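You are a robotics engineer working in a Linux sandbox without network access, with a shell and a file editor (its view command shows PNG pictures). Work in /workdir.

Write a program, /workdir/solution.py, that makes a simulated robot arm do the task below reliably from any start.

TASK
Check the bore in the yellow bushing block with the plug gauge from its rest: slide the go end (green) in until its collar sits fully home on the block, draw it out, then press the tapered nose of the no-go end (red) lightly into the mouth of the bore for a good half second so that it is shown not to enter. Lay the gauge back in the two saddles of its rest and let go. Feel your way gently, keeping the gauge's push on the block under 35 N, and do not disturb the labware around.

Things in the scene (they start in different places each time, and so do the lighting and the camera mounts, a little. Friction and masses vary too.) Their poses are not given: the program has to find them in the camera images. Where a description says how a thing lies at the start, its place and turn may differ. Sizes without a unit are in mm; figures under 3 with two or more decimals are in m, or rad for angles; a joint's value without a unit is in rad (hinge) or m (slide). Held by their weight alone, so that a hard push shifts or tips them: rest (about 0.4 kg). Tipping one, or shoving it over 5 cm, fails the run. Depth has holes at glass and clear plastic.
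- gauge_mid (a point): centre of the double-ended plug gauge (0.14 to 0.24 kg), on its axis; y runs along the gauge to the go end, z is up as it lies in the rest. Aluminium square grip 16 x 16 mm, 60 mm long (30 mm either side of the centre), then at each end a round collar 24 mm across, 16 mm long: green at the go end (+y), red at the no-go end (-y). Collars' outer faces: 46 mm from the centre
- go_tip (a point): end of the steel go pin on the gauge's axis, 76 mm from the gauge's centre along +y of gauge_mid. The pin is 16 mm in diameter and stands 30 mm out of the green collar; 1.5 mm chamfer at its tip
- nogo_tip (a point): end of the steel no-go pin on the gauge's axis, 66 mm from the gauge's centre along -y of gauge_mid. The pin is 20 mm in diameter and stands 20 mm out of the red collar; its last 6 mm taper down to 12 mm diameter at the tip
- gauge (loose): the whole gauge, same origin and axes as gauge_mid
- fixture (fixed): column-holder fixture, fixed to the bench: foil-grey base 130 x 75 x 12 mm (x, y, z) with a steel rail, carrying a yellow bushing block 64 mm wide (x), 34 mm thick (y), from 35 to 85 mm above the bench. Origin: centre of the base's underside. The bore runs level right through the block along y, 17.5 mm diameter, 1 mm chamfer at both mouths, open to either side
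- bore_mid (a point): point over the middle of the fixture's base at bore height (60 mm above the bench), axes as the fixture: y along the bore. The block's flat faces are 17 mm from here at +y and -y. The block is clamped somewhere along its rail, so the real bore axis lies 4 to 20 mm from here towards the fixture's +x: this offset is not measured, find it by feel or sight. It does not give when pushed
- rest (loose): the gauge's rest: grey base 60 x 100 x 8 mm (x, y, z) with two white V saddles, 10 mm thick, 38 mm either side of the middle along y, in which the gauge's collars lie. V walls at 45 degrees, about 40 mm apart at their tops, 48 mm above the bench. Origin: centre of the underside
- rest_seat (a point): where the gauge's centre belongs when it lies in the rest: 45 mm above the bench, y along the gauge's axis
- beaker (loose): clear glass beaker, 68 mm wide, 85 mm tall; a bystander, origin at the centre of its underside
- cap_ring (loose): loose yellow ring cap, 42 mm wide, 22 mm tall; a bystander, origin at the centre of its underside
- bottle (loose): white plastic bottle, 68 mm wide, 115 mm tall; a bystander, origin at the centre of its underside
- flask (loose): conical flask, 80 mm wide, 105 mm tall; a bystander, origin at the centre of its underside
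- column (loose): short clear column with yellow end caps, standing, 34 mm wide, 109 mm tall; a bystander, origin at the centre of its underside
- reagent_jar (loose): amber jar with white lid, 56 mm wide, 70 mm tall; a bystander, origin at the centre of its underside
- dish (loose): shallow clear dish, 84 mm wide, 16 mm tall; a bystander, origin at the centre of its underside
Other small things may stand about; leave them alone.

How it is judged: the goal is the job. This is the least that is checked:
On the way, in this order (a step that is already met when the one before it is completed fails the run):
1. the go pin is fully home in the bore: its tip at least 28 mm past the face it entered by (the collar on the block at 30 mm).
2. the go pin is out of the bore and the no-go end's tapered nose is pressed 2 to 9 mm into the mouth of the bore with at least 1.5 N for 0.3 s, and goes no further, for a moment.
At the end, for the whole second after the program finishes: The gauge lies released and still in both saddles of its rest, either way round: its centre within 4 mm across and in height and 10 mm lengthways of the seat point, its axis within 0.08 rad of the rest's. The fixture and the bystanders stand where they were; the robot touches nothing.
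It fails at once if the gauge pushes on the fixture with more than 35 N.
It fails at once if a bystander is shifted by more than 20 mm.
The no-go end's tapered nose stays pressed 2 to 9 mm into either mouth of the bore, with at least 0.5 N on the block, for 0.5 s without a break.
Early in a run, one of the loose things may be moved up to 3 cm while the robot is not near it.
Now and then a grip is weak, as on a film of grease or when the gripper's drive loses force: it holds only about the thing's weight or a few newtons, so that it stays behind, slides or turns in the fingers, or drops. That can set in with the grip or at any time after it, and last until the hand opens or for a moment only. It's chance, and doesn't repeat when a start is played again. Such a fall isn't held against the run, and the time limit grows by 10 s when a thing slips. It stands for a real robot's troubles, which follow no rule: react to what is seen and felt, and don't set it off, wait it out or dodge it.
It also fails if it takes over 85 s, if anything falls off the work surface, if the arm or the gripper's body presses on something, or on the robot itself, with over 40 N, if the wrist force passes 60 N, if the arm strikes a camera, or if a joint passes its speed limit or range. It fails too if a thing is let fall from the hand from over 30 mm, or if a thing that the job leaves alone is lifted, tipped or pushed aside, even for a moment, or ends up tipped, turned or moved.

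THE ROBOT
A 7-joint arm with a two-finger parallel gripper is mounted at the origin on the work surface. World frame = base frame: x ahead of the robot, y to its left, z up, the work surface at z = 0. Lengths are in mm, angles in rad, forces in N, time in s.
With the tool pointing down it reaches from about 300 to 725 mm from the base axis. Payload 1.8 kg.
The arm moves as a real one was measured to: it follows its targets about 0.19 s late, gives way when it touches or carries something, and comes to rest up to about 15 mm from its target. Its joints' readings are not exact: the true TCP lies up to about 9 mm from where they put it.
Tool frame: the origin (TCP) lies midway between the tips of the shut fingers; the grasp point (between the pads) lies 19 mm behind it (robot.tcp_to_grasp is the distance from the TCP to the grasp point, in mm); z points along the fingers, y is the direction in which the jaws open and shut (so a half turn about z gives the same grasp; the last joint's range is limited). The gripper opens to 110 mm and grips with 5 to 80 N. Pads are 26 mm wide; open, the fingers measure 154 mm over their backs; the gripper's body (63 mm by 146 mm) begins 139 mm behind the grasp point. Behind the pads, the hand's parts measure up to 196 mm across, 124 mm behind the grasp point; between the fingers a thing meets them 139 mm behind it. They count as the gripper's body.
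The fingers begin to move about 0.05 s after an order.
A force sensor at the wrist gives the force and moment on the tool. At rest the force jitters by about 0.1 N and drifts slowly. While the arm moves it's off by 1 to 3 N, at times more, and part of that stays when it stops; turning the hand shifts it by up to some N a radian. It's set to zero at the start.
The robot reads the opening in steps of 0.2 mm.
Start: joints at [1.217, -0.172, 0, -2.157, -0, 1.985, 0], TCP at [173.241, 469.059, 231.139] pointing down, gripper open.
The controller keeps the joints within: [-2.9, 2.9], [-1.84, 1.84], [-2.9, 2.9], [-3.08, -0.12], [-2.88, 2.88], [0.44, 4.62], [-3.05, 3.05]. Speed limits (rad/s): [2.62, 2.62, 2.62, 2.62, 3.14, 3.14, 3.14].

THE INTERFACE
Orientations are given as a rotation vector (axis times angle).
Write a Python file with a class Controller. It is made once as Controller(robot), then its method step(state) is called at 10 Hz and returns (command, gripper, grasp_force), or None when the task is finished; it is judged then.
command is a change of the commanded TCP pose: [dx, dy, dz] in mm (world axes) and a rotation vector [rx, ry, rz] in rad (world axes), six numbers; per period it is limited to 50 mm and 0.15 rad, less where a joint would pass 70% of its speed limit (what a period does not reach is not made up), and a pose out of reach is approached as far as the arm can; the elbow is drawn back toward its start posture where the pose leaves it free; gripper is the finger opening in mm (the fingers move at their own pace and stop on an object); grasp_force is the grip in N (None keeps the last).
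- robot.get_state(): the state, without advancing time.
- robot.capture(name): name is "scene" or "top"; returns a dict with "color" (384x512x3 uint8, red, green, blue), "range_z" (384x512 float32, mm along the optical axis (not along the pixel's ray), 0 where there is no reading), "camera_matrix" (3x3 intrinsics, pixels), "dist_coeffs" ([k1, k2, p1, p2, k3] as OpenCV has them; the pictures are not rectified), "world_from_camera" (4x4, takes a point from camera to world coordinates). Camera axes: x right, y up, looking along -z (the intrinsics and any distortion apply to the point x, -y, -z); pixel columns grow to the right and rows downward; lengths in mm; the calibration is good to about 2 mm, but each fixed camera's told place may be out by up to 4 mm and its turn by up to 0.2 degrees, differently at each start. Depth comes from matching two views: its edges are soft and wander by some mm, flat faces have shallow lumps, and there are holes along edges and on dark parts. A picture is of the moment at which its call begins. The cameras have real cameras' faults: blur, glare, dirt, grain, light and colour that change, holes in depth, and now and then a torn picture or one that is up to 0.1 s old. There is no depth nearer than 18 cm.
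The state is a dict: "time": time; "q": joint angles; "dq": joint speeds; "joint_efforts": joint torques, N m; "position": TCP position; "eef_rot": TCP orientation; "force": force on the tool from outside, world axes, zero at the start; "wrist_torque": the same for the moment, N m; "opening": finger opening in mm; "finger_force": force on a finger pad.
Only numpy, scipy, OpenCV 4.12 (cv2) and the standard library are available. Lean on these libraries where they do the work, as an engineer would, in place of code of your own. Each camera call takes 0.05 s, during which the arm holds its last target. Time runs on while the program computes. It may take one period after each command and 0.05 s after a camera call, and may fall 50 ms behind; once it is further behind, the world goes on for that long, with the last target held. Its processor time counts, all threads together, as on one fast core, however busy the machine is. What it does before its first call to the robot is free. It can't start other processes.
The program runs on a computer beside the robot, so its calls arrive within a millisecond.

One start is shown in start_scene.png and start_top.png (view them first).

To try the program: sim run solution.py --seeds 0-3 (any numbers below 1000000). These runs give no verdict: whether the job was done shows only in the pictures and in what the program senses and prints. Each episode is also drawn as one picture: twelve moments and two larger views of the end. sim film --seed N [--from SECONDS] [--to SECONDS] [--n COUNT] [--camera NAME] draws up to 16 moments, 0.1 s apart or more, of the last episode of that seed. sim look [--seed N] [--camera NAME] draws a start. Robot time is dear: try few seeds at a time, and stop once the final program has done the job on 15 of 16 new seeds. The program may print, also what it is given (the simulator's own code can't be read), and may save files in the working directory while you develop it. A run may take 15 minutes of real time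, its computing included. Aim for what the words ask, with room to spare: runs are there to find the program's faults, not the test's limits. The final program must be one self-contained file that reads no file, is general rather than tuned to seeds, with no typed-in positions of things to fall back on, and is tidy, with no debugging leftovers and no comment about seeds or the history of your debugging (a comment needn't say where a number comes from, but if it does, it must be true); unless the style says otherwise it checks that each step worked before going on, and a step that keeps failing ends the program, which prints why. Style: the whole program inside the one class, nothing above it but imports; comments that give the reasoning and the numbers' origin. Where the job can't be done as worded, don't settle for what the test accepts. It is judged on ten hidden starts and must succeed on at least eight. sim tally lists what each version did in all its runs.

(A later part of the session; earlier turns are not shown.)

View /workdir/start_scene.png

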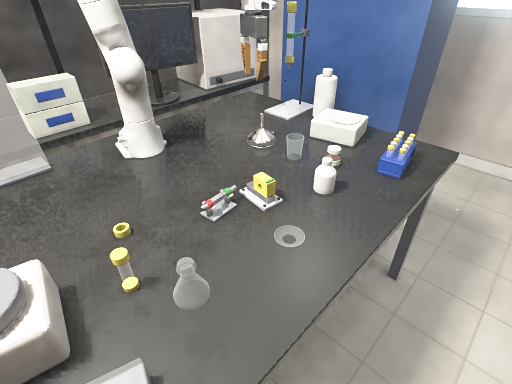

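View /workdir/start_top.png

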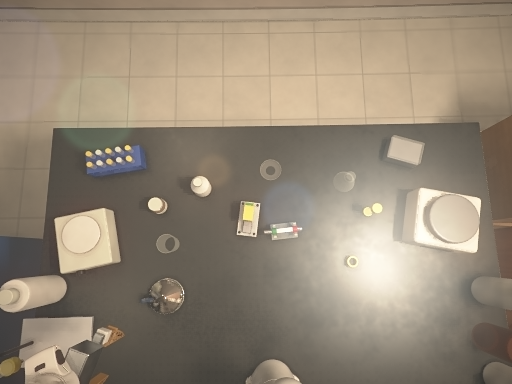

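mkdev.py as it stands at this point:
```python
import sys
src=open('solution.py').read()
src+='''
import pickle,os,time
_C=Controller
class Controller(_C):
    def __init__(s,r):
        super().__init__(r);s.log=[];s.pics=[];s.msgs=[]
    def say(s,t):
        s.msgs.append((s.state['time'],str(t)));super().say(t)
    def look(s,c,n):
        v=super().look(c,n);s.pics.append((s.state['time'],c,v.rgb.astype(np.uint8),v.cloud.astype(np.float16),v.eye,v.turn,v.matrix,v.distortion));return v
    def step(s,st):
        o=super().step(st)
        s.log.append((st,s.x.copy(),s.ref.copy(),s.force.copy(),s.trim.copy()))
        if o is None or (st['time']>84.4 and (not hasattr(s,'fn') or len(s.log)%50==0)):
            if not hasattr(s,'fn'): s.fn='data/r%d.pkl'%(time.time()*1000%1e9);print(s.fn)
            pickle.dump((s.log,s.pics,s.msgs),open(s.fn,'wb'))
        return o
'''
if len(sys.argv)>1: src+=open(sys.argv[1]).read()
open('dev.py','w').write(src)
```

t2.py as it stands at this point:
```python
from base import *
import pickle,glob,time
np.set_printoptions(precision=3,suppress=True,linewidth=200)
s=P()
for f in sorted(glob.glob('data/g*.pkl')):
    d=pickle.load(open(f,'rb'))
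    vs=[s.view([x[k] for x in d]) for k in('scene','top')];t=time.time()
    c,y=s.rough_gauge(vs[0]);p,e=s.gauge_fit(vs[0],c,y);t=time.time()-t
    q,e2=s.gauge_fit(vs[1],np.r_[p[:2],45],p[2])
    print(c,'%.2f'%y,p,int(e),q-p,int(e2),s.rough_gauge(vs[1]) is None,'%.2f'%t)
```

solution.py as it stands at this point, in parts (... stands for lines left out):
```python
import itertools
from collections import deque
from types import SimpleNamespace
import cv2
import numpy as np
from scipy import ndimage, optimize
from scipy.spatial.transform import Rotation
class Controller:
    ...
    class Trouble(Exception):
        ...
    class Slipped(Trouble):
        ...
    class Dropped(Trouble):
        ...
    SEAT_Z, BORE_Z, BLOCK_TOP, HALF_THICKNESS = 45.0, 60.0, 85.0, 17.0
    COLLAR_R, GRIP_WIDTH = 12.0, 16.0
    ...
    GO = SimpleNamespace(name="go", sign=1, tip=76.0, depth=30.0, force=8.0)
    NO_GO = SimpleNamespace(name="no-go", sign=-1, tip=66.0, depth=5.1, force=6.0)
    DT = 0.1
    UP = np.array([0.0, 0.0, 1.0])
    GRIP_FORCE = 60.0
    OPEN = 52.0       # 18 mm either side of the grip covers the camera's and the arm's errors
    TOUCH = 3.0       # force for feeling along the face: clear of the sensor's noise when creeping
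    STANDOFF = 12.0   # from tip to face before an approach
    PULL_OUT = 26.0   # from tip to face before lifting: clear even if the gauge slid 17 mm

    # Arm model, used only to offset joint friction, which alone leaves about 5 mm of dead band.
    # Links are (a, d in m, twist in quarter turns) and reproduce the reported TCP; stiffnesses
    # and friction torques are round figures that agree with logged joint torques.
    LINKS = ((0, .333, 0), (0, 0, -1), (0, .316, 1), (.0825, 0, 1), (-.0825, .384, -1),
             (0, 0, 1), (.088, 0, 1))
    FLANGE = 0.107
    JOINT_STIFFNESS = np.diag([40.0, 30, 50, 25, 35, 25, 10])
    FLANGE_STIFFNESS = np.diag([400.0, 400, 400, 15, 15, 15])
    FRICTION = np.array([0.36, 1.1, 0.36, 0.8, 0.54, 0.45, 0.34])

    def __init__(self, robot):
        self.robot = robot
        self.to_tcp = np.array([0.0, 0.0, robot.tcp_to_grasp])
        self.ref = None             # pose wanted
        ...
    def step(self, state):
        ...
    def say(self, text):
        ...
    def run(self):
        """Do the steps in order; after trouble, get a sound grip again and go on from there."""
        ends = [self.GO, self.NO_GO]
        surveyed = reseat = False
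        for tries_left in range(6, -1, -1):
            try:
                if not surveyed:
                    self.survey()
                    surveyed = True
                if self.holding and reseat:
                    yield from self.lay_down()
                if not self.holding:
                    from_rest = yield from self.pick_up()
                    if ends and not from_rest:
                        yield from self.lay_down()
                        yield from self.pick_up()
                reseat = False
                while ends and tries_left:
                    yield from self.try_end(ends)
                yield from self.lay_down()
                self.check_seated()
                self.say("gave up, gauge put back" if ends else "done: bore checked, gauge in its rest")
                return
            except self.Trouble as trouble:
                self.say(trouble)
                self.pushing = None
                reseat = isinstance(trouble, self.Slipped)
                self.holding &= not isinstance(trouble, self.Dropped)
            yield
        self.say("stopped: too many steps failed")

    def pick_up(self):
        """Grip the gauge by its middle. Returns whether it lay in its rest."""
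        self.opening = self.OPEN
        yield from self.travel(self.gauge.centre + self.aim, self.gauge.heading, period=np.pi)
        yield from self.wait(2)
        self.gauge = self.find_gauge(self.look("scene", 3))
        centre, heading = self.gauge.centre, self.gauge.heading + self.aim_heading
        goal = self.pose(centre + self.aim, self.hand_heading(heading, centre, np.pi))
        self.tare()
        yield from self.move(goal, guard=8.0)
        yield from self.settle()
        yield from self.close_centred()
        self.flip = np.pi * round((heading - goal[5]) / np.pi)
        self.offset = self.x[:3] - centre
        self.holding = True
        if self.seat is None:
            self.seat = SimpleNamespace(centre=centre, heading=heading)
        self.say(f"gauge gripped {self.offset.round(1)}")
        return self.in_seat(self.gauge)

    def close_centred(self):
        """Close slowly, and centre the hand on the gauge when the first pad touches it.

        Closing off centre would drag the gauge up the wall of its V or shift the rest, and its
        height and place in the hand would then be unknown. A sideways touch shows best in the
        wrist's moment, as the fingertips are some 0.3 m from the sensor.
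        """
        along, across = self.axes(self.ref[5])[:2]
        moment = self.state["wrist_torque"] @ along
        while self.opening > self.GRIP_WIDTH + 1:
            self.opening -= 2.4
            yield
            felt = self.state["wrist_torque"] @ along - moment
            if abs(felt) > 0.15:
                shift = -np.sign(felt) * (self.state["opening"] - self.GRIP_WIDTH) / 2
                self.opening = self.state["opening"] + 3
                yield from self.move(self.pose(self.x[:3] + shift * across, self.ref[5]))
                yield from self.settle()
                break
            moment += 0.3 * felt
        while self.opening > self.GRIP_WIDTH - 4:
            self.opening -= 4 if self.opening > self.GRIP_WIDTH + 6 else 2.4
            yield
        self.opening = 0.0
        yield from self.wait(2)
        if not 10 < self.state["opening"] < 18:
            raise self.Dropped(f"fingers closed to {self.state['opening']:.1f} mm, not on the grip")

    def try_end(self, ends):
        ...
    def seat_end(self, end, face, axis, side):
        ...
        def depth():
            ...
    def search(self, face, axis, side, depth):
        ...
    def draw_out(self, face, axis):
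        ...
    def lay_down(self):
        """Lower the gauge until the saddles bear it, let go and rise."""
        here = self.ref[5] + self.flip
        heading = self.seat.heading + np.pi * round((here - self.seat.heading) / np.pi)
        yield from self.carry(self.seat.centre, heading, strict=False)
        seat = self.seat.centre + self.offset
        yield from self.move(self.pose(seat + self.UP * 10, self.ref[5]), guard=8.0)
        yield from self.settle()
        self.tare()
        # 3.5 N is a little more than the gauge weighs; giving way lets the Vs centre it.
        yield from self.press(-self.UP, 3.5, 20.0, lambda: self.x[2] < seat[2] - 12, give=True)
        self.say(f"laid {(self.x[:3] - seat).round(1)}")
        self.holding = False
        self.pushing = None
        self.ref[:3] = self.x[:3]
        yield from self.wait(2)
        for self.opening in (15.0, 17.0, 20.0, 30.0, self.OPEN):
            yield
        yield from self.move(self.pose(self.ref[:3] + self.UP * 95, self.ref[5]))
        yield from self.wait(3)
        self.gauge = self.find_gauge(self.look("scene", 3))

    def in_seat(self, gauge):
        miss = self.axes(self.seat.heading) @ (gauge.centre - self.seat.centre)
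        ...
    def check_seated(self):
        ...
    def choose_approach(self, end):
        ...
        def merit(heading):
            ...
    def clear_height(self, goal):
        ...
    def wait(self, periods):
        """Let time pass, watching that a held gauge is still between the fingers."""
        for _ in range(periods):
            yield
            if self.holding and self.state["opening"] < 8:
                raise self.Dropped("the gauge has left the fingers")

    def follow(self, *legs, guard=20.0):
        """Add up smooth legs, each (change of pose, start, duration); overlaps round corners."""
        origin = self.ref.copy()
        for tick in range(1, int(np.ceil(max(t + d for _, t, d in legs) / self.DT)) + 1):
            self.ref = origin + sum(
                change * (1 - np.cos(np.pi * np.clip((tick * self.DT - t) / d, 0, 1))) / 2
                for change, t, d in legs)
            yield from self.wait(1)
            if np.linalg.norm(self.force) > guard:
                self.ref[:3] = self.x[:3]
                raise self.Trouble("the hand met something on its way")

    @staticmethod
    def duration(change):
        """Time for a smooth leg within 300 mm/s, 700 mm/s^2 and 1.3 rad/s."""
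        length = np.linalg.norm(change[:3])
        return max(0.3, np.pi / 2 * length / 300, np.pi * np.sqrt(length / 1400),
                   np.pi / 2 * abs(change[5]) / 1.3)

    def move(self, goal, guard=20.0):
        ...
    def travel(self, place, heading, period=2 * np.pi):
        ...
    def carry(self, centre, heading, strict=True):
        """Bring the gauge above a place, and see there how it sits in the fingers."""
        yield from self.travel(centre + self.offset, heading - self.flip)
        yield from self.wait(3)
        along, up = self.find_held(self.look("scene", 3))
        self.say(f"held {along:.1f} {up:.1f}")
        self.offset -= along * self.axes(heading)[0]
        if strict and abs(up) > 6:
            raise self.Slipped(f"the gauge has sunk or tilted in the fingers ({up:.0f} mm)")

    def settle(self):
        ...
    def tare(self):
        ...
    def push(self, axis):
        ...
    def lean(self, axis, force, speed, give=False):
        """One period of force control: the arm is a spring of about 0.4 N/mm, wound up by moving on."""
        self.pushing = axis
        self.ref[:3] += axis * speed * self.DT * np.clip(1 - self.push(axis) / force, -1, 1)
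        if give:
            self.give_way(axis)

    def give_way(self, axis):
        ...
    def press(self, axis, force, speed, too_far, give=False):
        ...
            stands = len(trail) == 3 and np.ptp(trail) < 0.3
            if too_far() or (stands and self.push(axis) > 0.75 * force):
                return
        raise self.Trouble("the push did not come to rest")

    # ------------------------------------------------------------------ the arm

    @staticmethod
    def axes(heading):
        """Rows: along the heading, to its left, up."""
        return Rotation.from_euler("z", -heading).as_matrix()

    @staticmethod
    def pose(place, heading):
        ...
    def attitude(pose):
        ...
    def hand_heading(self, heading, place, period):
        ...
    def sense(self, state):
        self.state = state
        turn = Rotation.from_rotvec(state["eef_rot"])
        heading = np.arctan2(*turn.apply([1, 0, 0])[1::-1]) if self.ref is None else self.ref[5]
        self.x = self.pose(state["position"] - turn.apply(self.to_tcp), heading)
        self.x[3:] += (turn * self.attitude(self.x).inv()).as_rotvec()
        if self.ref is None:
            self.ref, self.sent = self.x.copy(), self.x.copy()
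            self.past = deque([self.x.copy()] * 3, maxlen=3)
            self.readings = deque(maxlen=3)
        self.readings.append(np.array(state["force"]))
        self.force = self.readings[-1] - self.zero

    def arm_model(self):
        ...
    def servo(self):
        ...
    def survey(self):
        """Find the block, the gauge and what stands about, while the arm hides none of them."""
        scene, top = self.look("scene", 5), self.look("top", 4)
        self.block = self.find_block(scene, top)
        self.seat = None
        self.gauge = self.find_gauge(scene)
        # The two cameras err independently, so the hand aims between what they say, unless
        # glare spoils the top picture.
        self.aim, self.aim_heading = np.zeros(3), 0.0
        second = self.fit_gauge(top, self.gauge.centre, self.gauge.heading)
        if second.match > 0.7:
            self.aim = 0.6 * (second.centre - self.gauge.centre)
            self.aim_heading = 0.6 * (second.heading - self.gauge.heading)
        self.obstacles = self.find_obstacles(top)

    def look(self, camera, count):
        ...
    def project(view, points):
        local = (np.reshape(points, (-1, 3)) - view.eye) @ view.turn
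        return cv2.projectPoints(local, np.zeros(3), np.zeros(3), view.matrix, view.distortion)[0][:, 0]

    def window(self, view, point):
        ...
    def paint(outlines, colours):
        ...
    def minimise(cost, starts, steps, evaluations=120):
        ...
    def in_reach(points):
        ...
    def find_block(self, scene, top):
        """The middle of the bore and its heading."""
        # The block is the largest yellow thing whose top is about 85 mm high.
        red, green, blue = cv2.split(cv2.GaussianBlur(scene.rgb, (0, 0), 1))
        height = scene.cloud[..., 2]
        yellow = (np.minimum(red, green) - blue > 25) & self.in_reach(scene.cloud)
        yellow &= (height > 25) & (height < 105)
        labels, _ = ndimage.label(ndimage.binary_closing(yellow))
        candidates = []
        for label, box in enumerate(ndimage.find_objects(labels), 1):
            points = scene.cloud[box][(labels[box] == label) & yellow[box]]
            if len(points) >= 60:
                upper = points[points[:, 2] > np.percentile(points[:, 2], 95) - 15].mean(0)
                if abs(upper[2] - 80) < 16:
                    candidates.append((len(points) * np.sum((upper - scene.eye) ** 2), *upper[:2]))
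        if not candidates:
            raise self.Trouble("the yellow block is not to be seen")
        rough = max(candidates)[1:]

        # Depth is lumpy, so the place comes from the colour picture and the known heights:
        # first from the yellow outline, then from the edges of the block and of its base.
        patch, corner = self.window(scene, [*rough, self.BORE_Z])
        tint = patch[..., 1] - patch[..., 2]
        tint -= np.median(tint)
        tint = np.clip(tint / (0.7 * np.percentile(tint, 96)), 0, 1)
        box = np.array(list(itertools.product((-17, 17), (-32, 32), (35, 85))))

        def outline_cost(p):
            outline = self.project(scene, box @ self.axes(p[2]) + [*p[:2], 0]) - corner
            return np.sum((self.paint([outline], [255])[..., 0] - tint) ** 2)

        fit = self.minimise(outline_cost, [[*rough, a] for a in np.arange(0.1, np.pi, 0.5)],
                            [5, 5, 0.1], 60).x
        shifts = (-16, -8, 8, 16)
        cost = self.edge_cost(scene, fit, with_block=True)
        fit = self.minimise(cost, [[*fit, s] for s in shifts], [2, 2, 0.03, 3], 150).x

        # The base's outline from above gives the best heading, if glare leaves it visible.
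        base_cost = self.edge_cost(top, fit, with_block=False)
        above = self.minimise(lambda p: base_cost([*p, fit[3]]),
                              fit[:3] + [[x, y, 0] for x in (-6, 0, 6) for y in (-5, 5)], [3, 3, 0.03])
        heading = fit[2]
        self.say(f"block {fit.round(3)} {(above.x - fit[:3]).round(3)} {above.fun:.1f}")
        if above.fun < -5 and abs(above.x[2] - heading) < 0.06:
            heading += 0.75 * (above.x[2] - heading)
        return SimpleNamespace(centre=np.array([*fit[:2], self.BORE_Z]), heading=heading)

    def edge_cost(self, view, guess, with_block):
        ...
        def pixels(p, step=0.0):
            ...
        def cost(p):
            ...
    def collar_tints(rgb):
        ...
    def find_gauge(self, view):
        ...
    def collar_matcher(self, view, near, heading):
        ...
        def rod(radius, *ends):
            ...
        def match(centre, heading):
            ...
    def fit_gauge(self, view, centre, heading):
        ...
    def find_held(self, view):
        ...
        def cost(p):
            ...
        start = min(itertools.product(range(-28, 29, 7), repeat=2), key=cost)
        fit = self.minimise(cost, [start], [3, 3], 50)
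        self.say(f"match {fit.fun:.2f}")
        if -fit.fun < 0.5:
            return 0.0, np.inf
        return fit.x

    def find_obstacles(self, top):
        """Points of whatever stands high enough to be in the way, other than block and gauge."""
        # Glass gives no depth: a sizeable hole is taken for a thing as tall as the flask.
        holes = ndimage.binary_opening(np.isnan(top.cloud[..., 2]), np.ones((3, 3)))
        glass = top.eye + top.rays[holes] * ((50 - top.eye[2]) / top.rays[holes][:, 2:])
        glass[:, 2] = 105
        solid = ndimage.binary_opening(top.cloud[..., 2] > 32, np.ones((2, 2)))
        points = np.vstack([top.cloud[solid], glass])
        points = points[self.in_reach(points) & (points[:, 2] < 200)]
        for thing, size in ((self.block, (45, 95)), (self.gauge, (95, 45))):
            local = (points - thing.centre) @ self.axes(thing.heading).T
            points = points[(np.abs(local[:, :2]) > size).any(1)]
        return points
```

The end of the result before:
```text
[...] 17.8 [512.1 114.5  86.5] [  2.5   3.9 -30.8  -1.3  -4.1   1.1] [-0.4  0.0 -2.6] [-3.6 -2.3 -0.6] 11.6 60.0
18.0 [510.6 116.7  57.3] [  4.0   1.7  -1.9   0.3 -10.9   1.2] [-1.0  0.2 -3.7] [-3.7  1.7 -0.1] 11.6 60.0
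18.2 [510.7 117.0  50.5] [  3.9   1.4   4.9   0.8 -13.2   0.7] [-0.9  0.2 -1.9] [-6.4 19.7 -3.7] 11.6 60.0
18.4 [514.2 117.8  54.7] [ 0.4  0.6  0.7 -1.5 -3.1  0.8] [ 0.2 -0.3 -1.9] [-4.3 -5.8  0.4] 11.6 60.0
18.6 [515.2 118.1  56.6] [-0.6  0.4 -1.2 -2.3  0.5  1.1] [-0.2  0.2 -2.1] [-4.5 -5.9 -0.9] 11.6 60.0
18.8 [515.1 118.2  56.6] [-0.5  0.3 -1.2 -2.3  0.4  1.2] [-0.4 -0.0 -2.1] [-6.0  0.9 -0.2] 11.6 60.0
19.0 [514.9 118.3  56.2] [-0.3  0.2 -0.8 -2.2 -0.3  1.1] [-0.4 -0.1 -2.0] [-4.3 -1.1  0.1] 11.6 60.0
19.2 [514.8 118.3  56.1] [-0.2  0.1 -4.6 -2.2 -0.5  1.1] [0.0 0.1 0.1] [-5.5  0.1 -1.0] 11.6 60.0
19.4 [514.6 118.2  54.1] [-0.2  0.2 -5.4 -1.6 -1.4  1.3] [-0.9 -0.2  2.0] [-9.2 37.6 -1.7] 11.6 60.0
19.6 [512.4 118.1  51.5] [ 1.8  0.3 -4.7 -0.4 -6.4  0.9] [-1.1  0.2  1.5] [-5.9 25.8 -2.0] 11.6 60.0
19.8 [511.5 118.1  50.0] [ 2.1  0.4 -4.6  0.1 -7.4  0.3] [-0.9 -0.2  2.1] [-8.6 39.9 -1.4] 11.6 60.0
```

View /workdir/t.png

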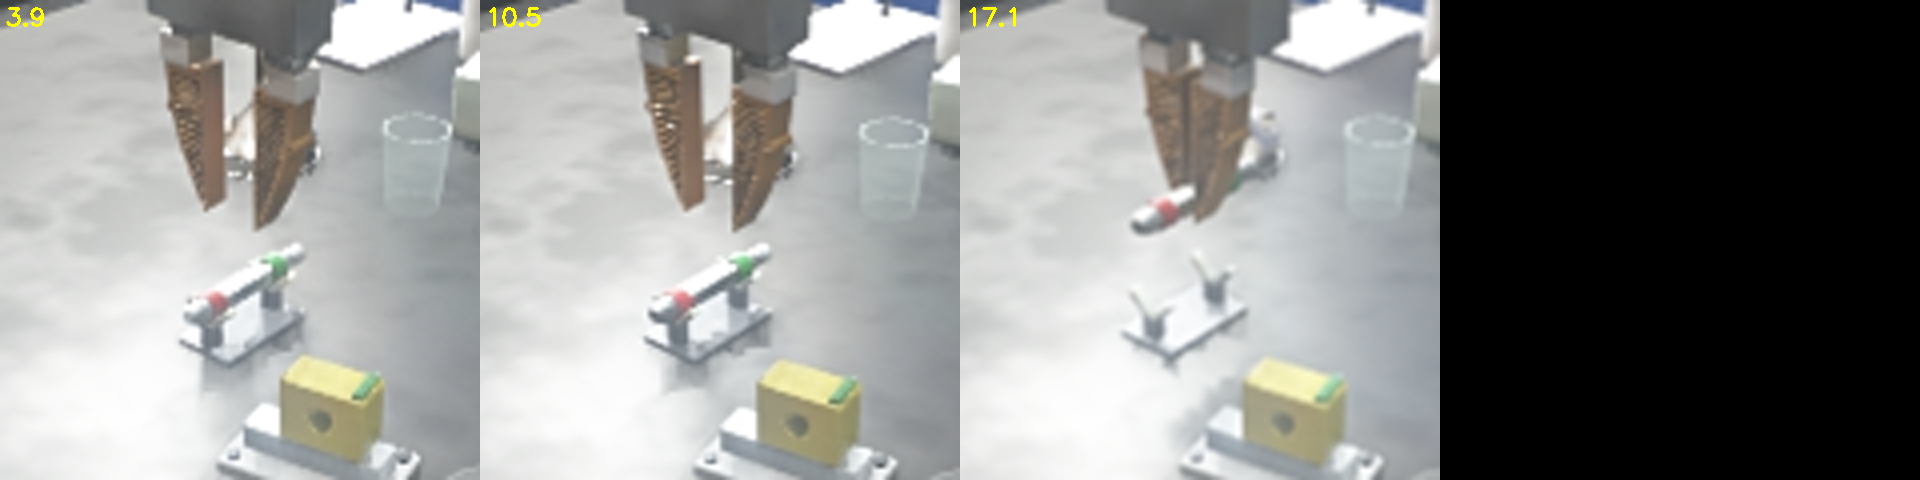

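```bash
cd /workdir; cat > t6.py <<'E'
import pickle,sys,numpy as np,cv2,itertools
from types import SimpleNamespace as N
from solution import Controller as C
log,pics,msgs=pickle.load(open('data/r225297655.pkl','rb'));o=[]
s=C(N(tcp_to_grasp=19))
for k in (3,5):
    t,c,rgb,cl,eye,turn,K,D=pics[k];v=N(rgb=rgb,eye=eye,turn=turn,matrix=K,distortion=D)
    c=np.array([505.7,12.2,0]);A=s.axes(np.pi/2-.1)
    u=s.project(v,c+[0,0,25])[0].round().astype(int)-30
    im=cv2.resize(rgb[u[1]:u[1]+60,u[0]:u[0]+60,::-1],None,fx=14,fy=14,interpolation=cv2.INTER_CUBIC)
    def line(P):
        q=((s.project(v,np.array(P,float)@A+c)-u)*14+6.5).astype(np.int32);cv2.polylines(im,[q],False,(0,0,255),1)
    line([(-50,-30,8),(50,-30,8),(50,30,8),(-50,30,8),(-50,-30,8)])
    for x in(-43,-33,33,43): line([(x,-20,48),(x,0,28),(x,20,48)])
    o.append(im)
cv2.imwrite('t.png',np.hstack(o))
E
python3 t6.py
```

View /workdir/t.png

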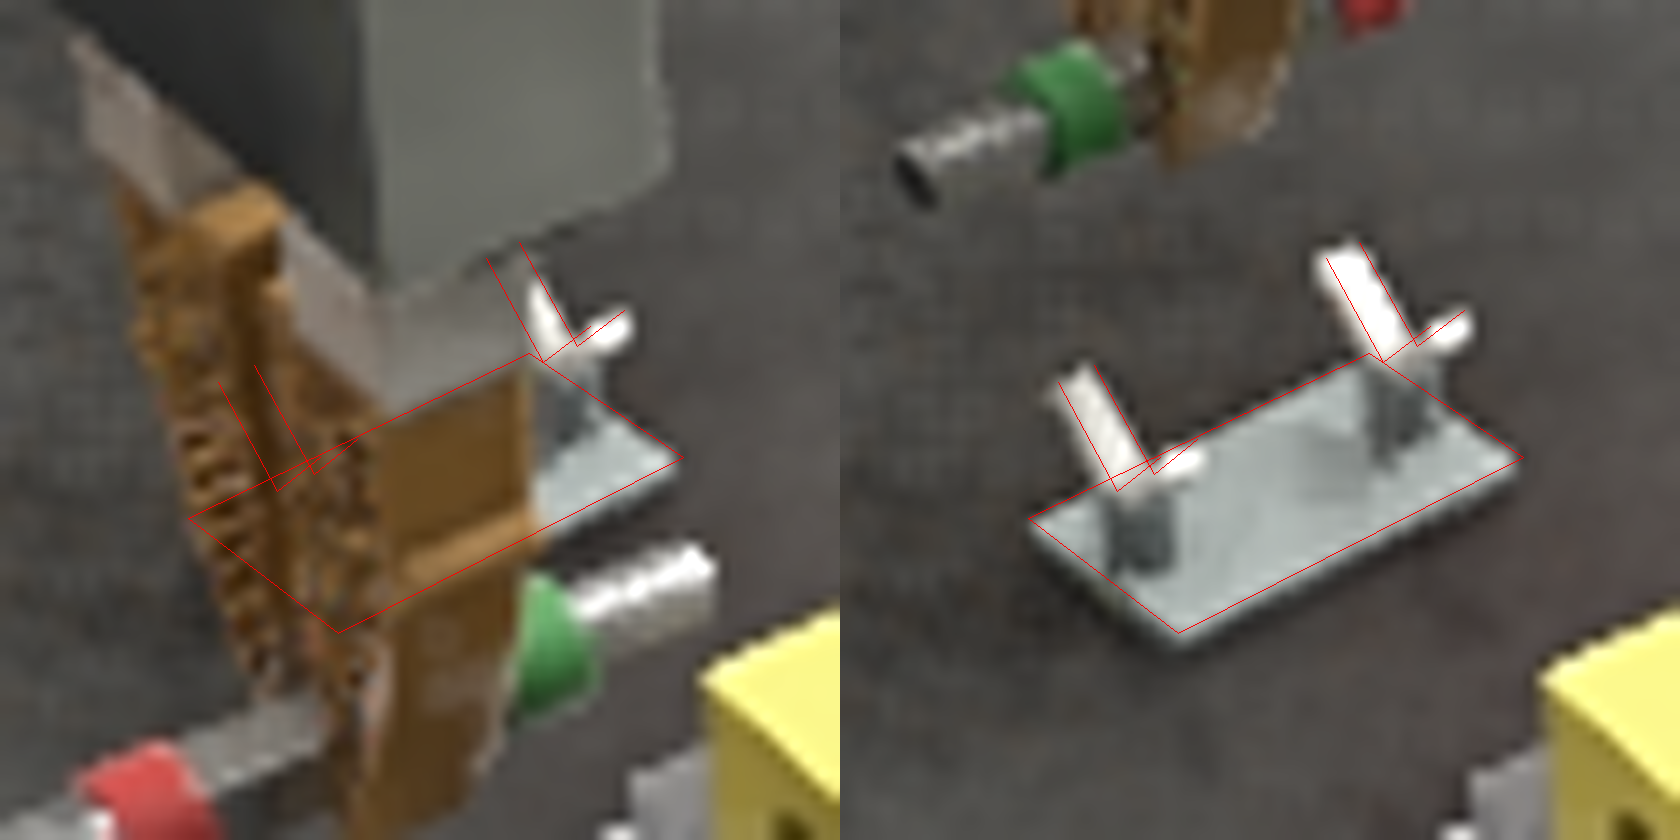

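```bash
cd /workdir; cat > ed.py <<'E'
import re
s=open('solution.py').read()
def rep(a,b,c=1):
    global s
    assert s.count(a)>=1,a
    s=s.replace(a,b)
def between(a,b,new):
    global s
    i=s.index(a);j=s.index(b,i) if b else len(s)
    s=s[:i]+new+s[j:]
def save(): open('solution.py','w').write(s)
E
cat > p1.py <<'E'
from ed import *
between("        shifts = (-16, -8, 8, 16)","    @staticmethod\n    def collar_tints",'''        eye = self.axes(fit[2]) @ (scene.eye - [*fit[:2], self.BORE_Z])
        hidden = box[np.argmin(box @ np.sign(eye))]
        edges = [(a, b) for a, b in itertools.combinations(box, 2)
                 if np.sum(a != b) == 1 and (a != hidden).any() and (b != hidden).any()]
        block_cost = self.edge_cost(scene, edges, fit, colour_weight=3)
        fit = self.minimise(block_cost, [fit], [2, 2, 0.03]).x

        # The long base gives the best heading; a view of it counts by its contrast, and the top
        # view, which is not foreshortened, double. The block sits up to 20 mm off its middle.
        headings, weights = [fit[2]], [1.0]
        for view, weight in ((scene, 1), (top, 2)):
            cost = self.edge_cost(view, self.plate(37.5, 65, 12), fit)
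            base = self.scan(cost, fit, range(-12, 13, 3), range(-30, 31, 3), [0])
            self.say(f"base {base.x[2] - fit[2]:.3f} {base.fun:.1f}")
            if abs(base.x[2] - fit[2]) < 0.08:
                headings.append(base.x[2])
                weights.append(weight * max(0.0, -base.fun - 4))
        heading = np.average(headings, weights=weights)
        place = self.minimise(lambda p: block_cost([*p, heading]), [fit[:2]], [1, 1], 50).x
        return SimpleNamespace(centre=np.array([*place, self.BORE_Z]), heading=heading)

    def find_seat(self, view):
        """The seat anew, if the rest clearly stands elsewhere: a newton or so will slide it."""
        # The base's top, and the saddles' walls on the far side, which face the camera.
        last = np.array([*self.seat.centre[:2], self.seat.heading])
        far = -np.sign((view.eye - self.seat.centre) @ self.axes(last[2])[1])
        walls = [((x, far * 6, 34), (x, far * 20, 48)) for x in (-43, -33, 33, 43)]
        cost = self.edge_cost(view, self.plate(50, 30, 8) + walls, last)
        there = self.scan(cost, last, range(-3, 4, 3), range(-3, 4, 3), [0])
        best = self.scan(cost, last, range(-36, 37, 4), range(-36, 37, 4), (-0.2, -0.1, 0, 0.1, 0.2))
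        self.say(f"rest {(there.x - last).round(2)} {there.fun:.1f} {(best.x - last).round(2)} {best.fun:.1f}")
        if best.fun < 1.15 * there.fun:
            return SimpleNamespace(centre=np.array([*best.x[:2], self.SEAT_Z]), heading=best.x[2])
        return self.seat

    @staticmethod
    def plate(half_length, half_width, height):
        """The four edges of a level rectangle."""
        corners = [(half_length * x, half_width * y, height) for x, y in ((1, 1), (1, -1), (-1, -1), (-1, 1))]
        return list(zip(corners, corners[1:] + corners[:1]))

    def scan(self, cost, start, along, across, turns):
        """Minimise over a grid of places and headings about the start, then from the best three."""
        grid = np.array(list(itertools.product(along, across, turns))) @ self.axes(start[2]) + start
        return self.minimise(cost, sorted(grid, key=cost)[:3], [2, 2, 0.03], 80)

    def edge_cost(self, view, edges, guess, colour_weight=0):
        """Cost of (x, y, heading): minus the contrast across a model's edges placed there."""
        points, ahead = [], []
        for a, b in np.array(edges, float):
            count = 4 * round(np.linalg.norm(b - a) / 16)
            points.extend(np.linspace(a, b, count + 2)[1:-1])
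            ahead.extend(np.linspace(a, b, count + 2)[2:])

        def pixels(model, p):
            return self.project(view, model @ self.axes(p[2]) + [p[0], p[1], 0])

        points, ahead = np.array(points), np.array(ahead)
        normals = (pixels(ahead, guess) - pixels(points, guess))[:, ::-1] * [1, -1]
        normals *= 0.7 / np.linalg.norm(normals, axis=1, keepdims=True)

        def cost(p):
            # Runs of four samples are averaged against grain; the root keeps one bright edge
            # from outvoting the rest.
            at = pixels(points, p)
            sides = cv2.remap(view.rgb, np.float32([at + normals, at - normals]), None, cv2.INTER_CUBIC)
            step = (sides[0] - sides[1]).reshape(-1, 4, 3).mean(1)
            contrast = np.hypot(step.mean(1), colour_weight * step.std(1))
            return -np.sqrt(contrast + 4).mean()

        return cost

''')
rep('''        return Rotation.from_euler("z", -heading).as_matrix()''','''        cos, sin = np.cos(heading), np.sin(heading)
        return np.array([[cos, sin, 0], [-sin, cos, 0], [0, 0, 1]])''')
between("    def find_obstacles",None,'''    def find_obstacles(self, scene, top):
        """Points of whatever stands high enough to be in the way, other than block and gauge."""
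        # Glass gives no depth. A hole in the top view is tall glass, rather than glare or the
        # flat dish, unless the scene camera sees right through that spot at the gauge's height.
        rays = top.rays[ndimage.binary_opening(np.isnan(top.cloud[..., 2]), np.ones((3, 3)))]
        glass = top.eye + rays * ((self.BORE_Z - top.eye[2]) / rays[:, 2:])
        glass = glass[self.in_reach(glass)]
        if len(glass):
            behind = ndimage.map_coordinates(scene.cloud[..., 2], self.project(scene, glass).T[::-1], order=0)
            glass = glass[~(behind < self.BORE_Z - 20)]
            glass[:, 2] = 105   # the flask's height
        solid = ndimage.binary_opening(top.cloud[..., 2] > 32, np.ones((2, 2)))
        points = np.vstack([top.cloud[solid], glass])
        points = points[self.in_reach(points) & (points[:, 2] < 200)]
        for thing, size in ((self.block, (45, 95)), (self.gauge, (95, 45))):
            local = (points - thing.centre) @ self.axes(thing.heading).T
            points = points[(np.abs(local[:, :2]) > size).any(1)]
        return points
''')
rep("self.find_obstacles(top)","self.find_obstacles(scene, top)")
rep("shift = -np.sign(felt)","shift = np.sign(felt)")
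save()
E
python3 p1.py; cat > t7.py <<'E'
import pickle,glob,time,numpy as np,cv2
from types import SimpleNamespace as N
from solution import Controller as C
np.set_printoptions(precision=3,suppress=True,linewidth=200)
rng=np.random.default_rng(0)
for f in sorted(glob.glob('data/g*.pkl')):
    d=pickle.load(open(f,'rb'));n=[0]
    def cap(k): n[0]+=1;return d[n[0]%len(d)][k]
    s=C(N(tcp_to_grasp=19,capture=cap));m=[];s.say=m.append
    t=time.process_time();s.survey();t1=time.process_time()
    s.seat=s.gauge;s.ref=np.r_[0,0,0,0,0,1.57];s.flip=0;s.choose_approach(s.GO)
    v=s.look('scene',3);e=np.r_[rng.uniform(-22,22,2),0];s.seat=N(centre=s.gauge.centre+e,heading=s.gauge.heading+rng.uniform(-.15,.15))
    t2=time.process_time();r=s.find_seat(v);t3=time.process_time();m[-1]=m[-1].split(']')[1][:6]+m[-1].split(']')[2]
    print(s.block.centre[:2].round(1),'%.3f'%s.block.heading,*m,'|',(r.centre-s.gauge.centre)[:2].round(1),'%.3f'%(r.heading-s.gauge.heading),'%.2f %.2f'%(t1-t,t3-t2),'%.2f'%s.gauge.match,s.aim[:2].round(1))
E
python3 t7.py
```

```text
[706.7 -51.9] 1.367 base -0.002 -8.4 base -0.003 -12.0 room 1.37 37 room 4.51 29  -8.7  -8.7 | [  6.  -10.1] -0.138 0.67 0.48 0.96 [ 5.2 -1.4]
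[666.8  43.3] 1.614 base 0.010 -7.6 base -0.030 -12.7 room 1.61 51 room 4.76 36  -6.5  -8.1 | [ 2.4 -1.4] 0.028 0.66 0.47 0.94 [ 1.2 -0.7]
[700.3   7.2] 1.799 base -0.005 -7.1 base -0.003 -11.7 room 1.80 32 room 4.94 86  -5.9  -5.9 | [ 4.7 10.1] 0.013 0.64 0.49 0.90 [-2.6  4.4]
[659.4 -80.8] 1.328 base 0.016 -7.6 base 0.017 -11.8 room 1.33 50 room 4.47 37  -6.2  -7.0 | [19.1 13.9] -0.149 0.67 0.48 0.92 [ 7.8 -2.8]
[646.3  46.1] 1.356 base -0.019 -7.7 base -0.027 -12.7 room 1.36 93 room 4.50 58  -8.0  -8.0 | [ 15.7 -20.5] 0.069 0.64 0.48 0.95 [ 3.3 -2.3]
[727.9  51.3] 1.512 base -0.003 -8.1 base -0.014 -12.3 room 1.51 64 room 4.65 36  -5.9  -7.7 | [3.7 0.1] 0.001 0.66 0.47 0.95 [ 0.9 -2.2]
[626.5 126.7] 1.465 base 0.030 -8.4 base 0.005 -11.5 room 1.46 146 room 4.61 35  -8.2  -8.2 | [-8.8 -3.4] -0.142 0.66 0.48 0.94 [2.7 0. ]
[513.2 153.1] 1.436 base -0.004 -8.1 base -0.010 -12.5 room 1.44 111 room 4.58 21  -5.6  -7.0 | [6.6 0.8] 0.005 0.64 0.49 0.98 [ 1.7 -2.1]
[531. -40.] 1.356 base 0.026 -8.1 base -0.004 -2.9 room 1.36 0 room 4.50 85  -8.4  -8.3 | [ 5.1 -5.1] 0.149 0.64 0.48 0.97 [0. 0.]
[625.7 139.8] 1.717 base -0.007 -8.6 base -0.017 -12.2 room 1.72 109 room 4.86 40  -5.4  -9.2 | [ 6.1 -2.4] 0.014 0.65 0.50 0.93 [-2.6 -0.2]
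[570.9 -61.6] 1.392 base 0.010 -7.8 base 0.008 -12.7 room 1.39 128 room 4.53 5  -7.7  -7.7 | [ 8.3 -4.9] -0.109 0.64 0.46 0.93 [-0.2 -2.5]
[ 718.4 -134.5] 1.705 base -0.018 -8.6 base -0.006 -10.1 room 1.71 0 room 4.85 61  -8.6  -8.6 | [9.7 1.1] -0.057 0.63 0.49 0.92 [ 5.7 -1.6]
[724.6  37.4] 1.755 base -0.043 -8.0 base -0.024 -9.6 room 1.76 89 room 4.90 31  -6.6  -7.0 | [-0.6 17.1] 0.130 0.75 0.48 0.97 [ 2.7 -0.8]
[543.4 142.1] 1.410 base -0.030 -8.3 base -0.032 -12.3 room 1.41 0 room 4.55 21  -8.3  -8.3 | [-6.3  3.1] -0.053 0.64 0.48 0.98 [-3.   3.4]
[697.8  21.5] 1.453 base -0.002 -8.7 base -0.013 -11.8 room 1.45 93 room 4.59 71  -9.0  -9.0 | [ 4.1 -7.1] -0.033 0.66 0.49 0.92 [2.5 1.2]
[622.7 169.6] 1.360 base 0.037 -7.2 base -0.050 -12.1 room 1.36 0 room 4.50 52  -7.2  -7.2 | [ 17.2 -12. ] 0.037 0.65 0.48 0.98 [0.8 1.5]
[668.1 118.9] 1.362 base 0.019 -7.7 base 0.017 -11.6 room 1.36 73 room 4.50 0  -5.5  -8.2 | [ 2.6 -1.4] 0.014 0.61 0.49 0.92 [-1.  -0.2]
[684.3 -58.4] 1.504 base 0.012 -7.0 base 0.014 -12.2 room 1.50 77 room 4.65 53  -6.2  -8.6 | [3.3 0.5] -0.022 0.63 0.47 0.88 [-4.2  4.2]
[728.4  84. ] 1.496 base -0.004 -7.3 base -0.008 -11.6 room 1.50 46 room 4.64 75  -6.0  -7.5 | [ 4.1 -0.9] -0.021 0.64 0.49 0.95 [-2.  -3.7]
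[673.2  64.2] 1.352 base -0.037 -8.7 base -0.032 -12.6 room 1.35 68 room 4.49 0  -8.3  -8.4 | [ 13.  -11.9] -0.134 0.65 0.49 0.97 [ 5.1 -0.6]
[628.1 -75.7] 1.575 base 0.001 -8.2 base -0.015 -11.4 room 1.57 86 room 4.72 79  -6.2  -7.2 | [ 8.  -3.4] -0.050 0.65 0.48 0.96 [-0.3 -0.5]
[708.    2.6] 1.646 base 0.015 -8.3 base -0.001 -11.2 room 1.65 65 room 4.79 103  -8.5  -8.5 | [ 3.5 -8.9] 0.052 0.62 0.49 0.96 [ 3.4 -3.2]
[694.   40.4] 1.366 base -0.003 -6.2 base -0.018 -10.5 room 1.37 81 room 4.51 38  -4.1  -5.9 | [ 2.2 -0.9] 0.019 0.64 0.49 0.97 [5.5 0.4]
[700.5  12.6] 1.374 base 0.007 -7.9 base 0.010 -11.1 room 1.37 92 room 4.52 73  -5.5  -7.2 | [ 6.2 -0.9] -0.032 0.69 0.50 0.98 [ 2. -3.]
```

```bash
cd /workdir; cat > p2.py <<'E'
from ed import *
between("    def find_seat","    def edge_cost",'''    def rectify(self, view, place, heading, half_length, half_width):
        """The level of the rest's base round a place, as a grey map with cells of 1.5 mm."""
        along, across = np.mgrid[-half_length:half_length + 1:1.5, -half_width:half_width + 1:1.5]
        points = np.dstack([along, across]) @ self.axes(heading)[:2] + [*place[:2], 8]
        pixels = self.project(view, points).reshape(*along.shape, 2).astype(np.float32)
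        return cv2.remap(view.rgb, pixels, None, cv2.INTER_LINEAR).mean(2), points

    def note_seat(self, view, gauge):
        """Take the gauge's first place as its seat, and remember how the rest's base looks."""
        picture, points = self.rectify(view, gauge.centre, gauge.heading, 60, 42)
        # Leave out what the gauge hides: where the line of sight passes close to its axis.
        raised = points + (view.eye - points) * (self.SEAT_Z - 8) / (view.eye[2] - 8)
        shown = np.abs((raised - gauge.centre) @ self.axes(gauge.heading)[1]) > 20
        self.seat = SimpleNamespace(centre=gauge.centre, heading=gauge.heading,
                                    picture=picture, mask=shown.astype(np.float32))

    def track_seat(self, view):
        """Follow the rest if it clearly stands elsewhere: little more than 1 N will slide it."""
        seat, margin = self.seat, 45
        headings = seat.heading + 0.04 * np.arange(-7, 8)
        scores = np.nan_to_num([cv2.matchTemplate(
            self.rectify(view, seat.centre, heading, 60 + margin, 42 + margin)[0], seat.picture,
            cv2.TM_CCOEFF_NORMED, mask=seat.mask) for heading in headings], posinf=0)
        turn, *cell = np.unravel_index(np.argmax(scores), scores.shape)
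        unmoved = scores[tuple(np.array(scores.shape) // 2)]
        self.say(f"rest {np.array(cell) * 1.5 - margin} {headings[turn] - seat.heading:.2f} {scores.max():.2f} {unmoved:.2f}")
        if scores.max() > max(0.55, unmoved + 0.05):
            seat.heading = headings[turn]
            seat.centre = seat.centre + (np.array(cell) * 1.5 - margin) @ self.axes(seat.heading)[:2]

''')
rep('''            cost = self.edge_cost(view, self.plate(37.5, 65, 12), fit)
            base = self.scan(cost, fit, range(-12, 13, 3), range(-30, 31, 3), [0])
            self.say(f"base {base.x[2] - fit[2]:.3f} {base.fun:.1f}")
''','''            cost = self.edge_cost(view, list(zip(plate, np.roll(plate, 1, 0))), fit)
            base = self.minimise(cost, sorted(grid, key=cost)[:3], [2, 2, 0.03], 80)
''')
rep('''        headings, weights = [fit[2]], [1.0]
''','''        plate = np.array([(37.5, 65, 12), (37.5, -65, 12), (-37.5, -65, 12), (-37.5, 65, 12)])
        grid = fit + np.mgrid[-12:13:3, -30:31:3].reshape(2, -1).T @ self.axes(fit[2])[:2]
        headings, weights = [fit[2]], [1.0]
''')
rep('''        local = (np.reshape(points, (-1, 3)) - view.eye) @ view.turn
        return cv2.projectPoints(local, np.zeros(3), np.zeros(3), view.matrix, view.distortion)[0][:, 0]
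''','''        local = (np.reshape(points, (-1, 3)) - view.eye) @ view.turn
        return cv2.projectPoints(local, np.zeros(3), np.zeros(3), view.matrix, view.distortion)[0][:, 0]
''')
# job
rep('''        self.gauge = self.find_gauge(self.look("scene", 3))
        centre, heading''','''        view = self.look("scene", 3)
        self.gauge = self.find_gauge(view)
        if self.seat is None:
            self.note_seat(view, self.gauge)
        else:
            self.track_seat(view)
        centre, heading''')
rep('''        if self.seat is None:
            self.seat = SimpleNamespace(centre=centre, heading=heading)
''','')
rep('''        yield from self.wait(3)
        self.gauge = self.find_gauge(self.look("scene", 3))
''','''        yield from self.wait(3)
        view = self.look("scene", 3)
        self.track_seat(view)
        self.gauge = self.find_gauge(view)
''')
rep('''        yield from self.carry(self.seat.centre, heading, strict=False)
        seat = self.seat.centre + self.offset
''','''        view = yield from self.carry(self.seat.centre, heading, strict=False)
        heading -= self.seat.heading
        self.track_seat(view)
        seat = self.seat.centre + self.offset
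        above = np.r_[seat[:2], self.ref[2]]
        if np.linalg.norm(above - self.ref[:3]) > 8:
            yield from self.move(self.pose(above, self.ref[5]))
        self.ref[5] += 0
''')
rep('''        along, up = self.find_held(self.look("scene", 3))
''','''        view = self.look("scene", 3)
        along, up = self.find_held(view)
''')
rep('''({up:.0f} mm)")
''','''({up:.0f} mm)")
        return view
''')
rep('''            self.ref = origin + sum(
                change * (1 - np.cos(np.pi * np.clip((tick * self.DT - t) / d, 0, 1))) / 2
                for change, t, d in legs)
''','''            self.ref = origin.copy()
            for change, start, duration in legs:
                s = np.clip((tick * self.DT - start) / duration, 0, 1)
                self.ref += change * s ** 3 * (10 - 15 * s + 6 * s * s)
''')
between('        """Time for a smooth leg','    def move(','''        """Time for a minimum-jerk leg within 350 mm/s, 600 mm/s^2 and 1.4 rad/s."""
        length = np.linalg.norm(change[:3])
        return max(0.3, 1.88 * length / 350, np.sqrt(5.77 * length / 600), 1.88 * abs(change[5]) / 1.4)

''')
rep("np.clip(1 - self.push(axis) / force, -1, 1)","np.clip(1.7 * (1 - self.push(axis) / force), -1, 1)")
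rep('''        self.readings.append(np.array(state["force"]))
''','''        # Level forces are read from the wrist's moment, which is several times steadier.
        moment = state["wrist_torque"]
        self.readings.append(np.array([-moment[1] / self.LEVER, moment[0] / self.LEVER, state["force"][2]]))
''')
rep('''    FLANGE = 0.107
''','''    FLANGE = 0.107
    LEVER = 0.335     # m from the force sensor to the pads: moment over force in a level push
''')
rep('''            yield
            if self.holding and''','''            yield
            if self.holding and self.state["finger_force"] < 45:
                self.say(f"WEAK {self.state['finger_force']:.1f} {self.state['opening']:.1f}")
            if self.holding and''')
save()
E
python3 p2.py; python3 mkdev.py; sim run dev.py --seeds 0-7 | grep -v 'drawn\|printed\|match'
```

```text
seed 0: ran (42.64 s, 0.44 s of it while the program computed)
  peaks (forces smoothed over 0.04 s; joint_speed as a share of its limit): {'wrist_N': 6.93, 'joint_speed': 0.37}
      9.6 s  gauge gripped [12.4 -2.6 -0.6]
      9.6 s  seat [0. 0. 0.] 0.000
      9.6 s  room 1.33 50
      9.6 s  room 4.47 34
      9.7 s  WEAK 7.7 15.2
      9.8 s  WEAK 7.7 15.2
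      9.9 s  WEAK 7.7 15.2
     12.2 s  held 1.0 -3.9
     15.9 s  face at -0.4
     21.7 s  go end seated 30.5 mm in with 6.7 N miss 0.8 2.3
     23.1 s  room 1.33 50
     23.1 s  room 4.47 34
     25.6 s  held 0.2 -0.2
     29.3 s  face at -0.2
     32.0 s  no-go end seated 4.9 mm in with 5.6 N miss 0.0 0.6
     35.1 s  held -0.9 1.2
     35.1 s  rest [0. 0.] 0.00 0.89 0.89
     39.1 s  laid [ 1.  -0.1 -0.9]
     41.1 s  rest [0. 0.] 0.00 0.98 0.98
     41.1 s  seat [0.5 1.9 0. ] 0.019
     41.1 s  done: bore checked, gauge in its rest
    data/r225588163.pkl
seed 1: stopped at 95.01 s: out of time (95.01 s, 1.93 s of it while the program computed)
  peaks (forces smoothed over 0.04 s; joint_speed as a share of its limit): {'wrist_N': 3.59, 'joint_speed': 0.36}
      8.9 s  gauge gripped [ 3.9  5.1 -0.8]
      8.9 s  seat [0. 0. 0.] 0.000
      8.9 s  room 1.80 33
      8.9 s  room 4.94 86
     11.6 s  held 12.2 -9.1
     11.6 s  the gauge has sunk or tilted in the fingers (-9 mm)
     13.9 s  held -8.3 -3.1
     13.9 s  rest [0. 0.] 0.00 0.91 0.91
     17.5 s  laid [-1.5 -0.2 -0.1]
     19.5 s  rest [ 0.  -1.5] 0.00 0.98 0.98
     20.6 s  rest [ 0.  -1.5] 0.00 0.98 0.98
     26.1 s  gauge gripped [ 4.1  4.4 -0.3]
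     26.1 s  seat [-3.8 -0.2  0. ] 0.005
     26.1 s  room 1.80 33
     26.1 s  room 4.94 86
     27.1 s  WEAK 19.6 13.8
     28.8 s  held 10.9 -16.6
     28.8 s  the gauge has sunk or tilted in the fingers (-17 mm)
     31.0 s  held -7.7 -11.9
     31.0 s  rest [0. 0.] 0.00 0.91 0.91
     33.3 s  laid [-0.3  0.1  6.1]
     35.3 s  rest [ 0.  -1.5] 0.04 0.97 0.95
     36.5 s  rest [ 0.  -1.5] 0.04 0.97 0.95
     41.8 s  gauge gripped [ 4.2  4.7 -0.3]
     41.8 s  seat [-1.5 -0.4  0. ] 0.019
     41.8 s  room 1.80 33
     41.8 s  room 4.94 86
     44.5 s  held 12.8 -10.7
     44.5 s  the gauge has sunk or tilted in the fingers (-11 mm)
     46.8 s  held -7.7 -4.5
     46.8 s  rest [ 0.  -1.5] 0.04 0.89 0.88
     50.3 s  laid [-1.5 -0.3 -0.1]
     52.3 s  rest [ 0.  -1.5] 0.00 0.98 0.96
     53.4 s  rest [ 0.  -1.5] 0.00 0.98 0.96
     58.9 s  gauge gripped [ 4.1  4.5 -0.3]
     58.9 s  seat [-5.4 -0.4  0. ] 0.013
     58.9 s  room 1.80 33
     58.9 s  room 4.94 86
     61.6 s  held 12.1 -10.2
     61.6 s  the gauge has sunk or tilted in the fingers (-10 mm)
     63.8 s  held -7.9 -3.3
     63.8 s  rest [ 0.  -1.5] 0.00 0.90 0.89
     67.4 s  laid [-1.5 -0.2 -0.1]
     69.4 s  rest [ 0.  -1.5] 0.00 0.98 0.97
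     70.5 s  rest [ 0.  -1.5] 0.00 0.98 0.97
     75.9 s  gauge gripped [ 4.1  4.5 -0.3]
     75.9 s  seat [-4.1 -0.   0. ] 0.009
     75.9 s  room 1.80 33
     75.9 s  room 4.94 86
     78.6 s  held 12.3 -10.1
     78.6 s  the gauge has sunk or tilted in the fingers (-10 mm)
     80.9 s  held -8.0 -4.1
     80.9 s  rest [0. 0.] 0.00 0.89 0.89
     84.4 s  laid [-1.8 -0.3 -0.1]
    data/r225633753.pkl
     86.4 s  rest [ 0.  -1.5] 0.00 0.98 0.97
     87.5 s  rest [ 0.  -1.5] 0.00 0.98 0.97
     92.9 s  gauge gripped [ 4.2  4.5 -0.3]
     92.9 s  seat [-4.5  0.4  0. ] 0.008
     92.9 s  room 1.80 33
     92.9 s  room 4.94 86
seed 2: ran (42.25 s, 0.45 s of it while the program computed)
  peaks (forces smoothed over 0.04 s; joint_speed as a share of its limit): {'wrist_N': 6.98, 'joint_speed': 0.44}
      9.7 s  gauge gripped [ 7.2 -1.9 -0.1]
      9.7 s  seat [0. 0. 0.] 0.000
      9.7 s  room 1.37 37
      9.7 s  room 4.51 29
     12.2 s  held 4.8 -3.1
     15.8 s  face at 2.5
     18.8 s  go end seated 30.4 mm in with 6.4 N miss 0.3 0.4
     20.2 s  room 1.37 37
     20.2 s  room 4.51 29
     25.5 s  held -11.3 -2.9
     29.2 s  face at 1.8
     31.7 s  no-go end seated 4.9 mm in with 5.6 N miss 0.8 -0.7
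     35.0 s  held 4.4 -1.5
     35.0 s  rest [0. 0.] 0.00 0.91 0.91
     38.7 s  laid [ 1.7 -0.3  0.5]
     40.7 s  rest [0. 0.] 0.00 0.99 0.99
     40.7 s  seat [1.2 0.7 0. ] 0.000
     40.7 s  done: bore checked, gauge in its rest
    data/r225582484.pkl
seed 3: ran (40.87 s, 0.47 s of it while the program computed)
  peaks (forces smoothed over 0.04 s; joint_speed as a share of its limit): {'wrist_N': 6.92, 'joint_speed': 0.3}
      8.9 s  gauge gripped [ 2.6 -0.4 -0.2]
      8.9 s  seat [0. 0. 0.] 0.000
      8.9 s  room 1.62 51
      8.9 s  room 4.76 36
      9.0 s  WEAK 17.6 14.0
      9.1 s  WEAK 14.3 14.5
      9.2 s  WEAK 14.3 14.5
     11.0 s  held 1.3 -4.5
     14.9 s  face at 1.4
     20.3 s  go end seated 30.4 mm in with 6.3 N miss -0.6 3.5
     21.7 s  room 1.62 51
     21.7 s  room 4.76 36
     24.1 s  held -5.1 0.2
     27.8 s  face at 3.5
     30.2 s  no-go end seated 4.9 mm in with 5.5 N miss 1.3 0.2
     33.4 s  held 6.9 -3.5
     33.4 s  rest [0. 0.] 0.00 0.96 0.96
     37.3 s  laid [-1.5  0.7 -0.6]
     39.3 s  rest [0. 0.] 0.00 0.99 0.99
     39.3 s  seat [-2.8 -0.4  0. ] 0.009
     39.3 s  done: bore checked, gauge in its rest
    data/r225586244.pkl
seed 4: ran (38.94 s, 0.44 s of it while the program computed)
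  peaks (forces smoothed over 0.04 s; joint_speed as a share of its limit): {'wrist_N': 7.17, 'joint_speed': 0.4}
      9.2 s  gauge gripped [11.5 -0.1 -0.8]
      9.2 s  seat [0. 0. 0.] 0.000
      9.2 s  room 1.36 93
      9.2 s  room 4.50 59
     11.5 s  held 1.9 1.0
     15.1 s  face at -0.5
     18.5 s  go end seated 30.5 mm in with 6.6 N miss -3.4 0.8
     19.9 s  room 1.36 93
     19.9 s  room 4.50 59
     22.3 s  held 0.8 -0.5
     25.9 s  face at -0.7
     28.3 s  no-go end seated 4.9 mm in with 5.4 N miss -0.1 -0.0
     31.5 s  held -0.3 -2.3
     31.5 s  rest [0. 0.] 0.00 0.95 0.95
     35.4 s  laid [-1.1 -0.1 -0.9]
     37.4 s  rest [0. 0.] 0.00 0.98 0.98
     37.4 s  seat [-4.2 -0.3  0. ] 0.004
     37.4 s  done: bore checked, gauge in its rest
    data/r225628511.pkl
seed 5: ran (46.99 s, 1.24 s of it while the program computed)
  peaks (forces smoothed over 0.04 s; joint_speed as a share of its limit): {'wrist_N': 6.67, 'joint_speed': 0.35}
     10.0 s  gauge gripped [ 9.5 -0.8  0.1]
     10.0 s  seat [0. 0. 0.] 0.000
     10.0 s  room 1.47 146
     10.0 s  room 4.61 35
     10.1 s  WEAK 8.9 14.9
     10.2 s  WEAK 8.9 14.9
     10.3 s  WEAK 8.9 14.9
     10.4 s  WEAK 8.9 14.9
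     10.5 s  WEAK 8.9 14.7
     10.6 s  WEAK 0.0 7.1
     10.6 s  the gauge has left the fingers
     11.8 s  rest [0.  1.5] 0.00 0.94 0.94
     16.7 s  gauge gripped [ 8.7 -1.2 -0.5]
     16.7 s  seat [-0.  -0.1  0. ] 0.035
     16.7 s  room 1.47 146
     16.7 s  room 4.61 35
     19.2 s  held 1.8 -3.0
     23.0 s  face at 1.6
     25.9 s  go end seated 30.4 mm in with 6.2 N miss 2.6 -0.0
     27.3 s  room 1.47 146
     27.3 s  room 4.61 35
     29.7 s  held -4.9 0.2
     33.5 s  face at 3.1
     36.0 s  no-go end seated 5.0 mm in with 5.6 N miss 1.9 0.4
     39.9 s  held 3.1 -0.5
     39.9 s  rest [0.  1.5] 0.04 0.87 0.83
     43.2 s  laid [-2.3  0.5 -0.4]
     45.2 s  rest [0.  4.5] 0.00 0.94 0.77
     45.2 s  seat [-0.4 -0.6  0. ] 0.019
     45.2 s  done: bore checked, gauge in its rest
    data/r225646819.pkl
seed 6: ran (38.66 s, 0.46 s of it while the program computed)
  peaks (forces smoothed over 0.04 s; joint_speed as a share of its limit): {'wrist_N': 6.81, 'joint_speed': 0.53}
      9.3 s  gauge gripped [ 5.9 -0.3 -0.6]
      9.3 s  seat [0. 0. 0.] 0.000
      9.3 s  room 1.51 64
      9.3 s  room 4.65 36
     12.0 s  held 6.6 -2.0
     15.8 s  face at 2.0
     19.0 s  go end seated 30.3 mm in with 6.4 N miss -0.9 0.1
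     20.4 s  room 1.51 64
     20.4 s  room 4.65 36
     23.0 s  held -1.2 -1.2
     25.4 s  face at -1.0
     28.1 s  no-go end seated 5.0 mm in with 5.7 N miss 0.1 1.1
     31.5 s  held -4.5 -0.1
     31.5 s  rest [0. 0.] 0.00 0.95 0.95
     35.1 s  laid [ 0.1 -0.3 -1.3]
     37.1 s  rest [0. 0.] 0.00 0.98 0.98
     37.1 s  seat [-1.2 -0.2  0. ] 0.021
     37.1 s  done: bore checked, gauge in its rest
    data/r225634372.pkl
seed 7: ran (42.85 s, 0.45 s of it while the program computed)
  peaks (forces smoothed over 0.04 s; joint_speed as a share of its limit): {'wrist_N': 7.12, 'joint_speed': 0.46}
     10.1 s  gauge gripped [ 3.8 -2.6  0.2]
     10.1 s  seat [0. 0. 0.] 0.000
     10.1 s  room 1.44 111
     10.1 s  room 4.58 21
     12.6 s  held -3.6 2.5
     16.1 s  face at -1.8
     19.5 s  go end seated 30.1 mm in with 6.6 N miss -5.8 0.6
     20.9 s  room 1.44 111
     20.9 s  room 4.58 21
     26.1 s  held -16.9 -1.8
     29.6 s  face at 2.9
     32.1 s  no-go end seated 4.7 mm in with 5.7 N miss 0.7 -1.4
     35.3 s  held -1.0 -4.5
     35.3 s  rest [0. 0.] 0.00 0.98 0.98
     39.3 s  laid [-0.6  0.6  1.4]
     41.3 s  rest [0. 0.] 0.00 0.99 0.99
     41.3 s  seat [-2.2 -0.4  0. ] -0.028
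     41.3 s  done: bore checked, gauge in its rest
    data/r225668090.pkl
8 run
```

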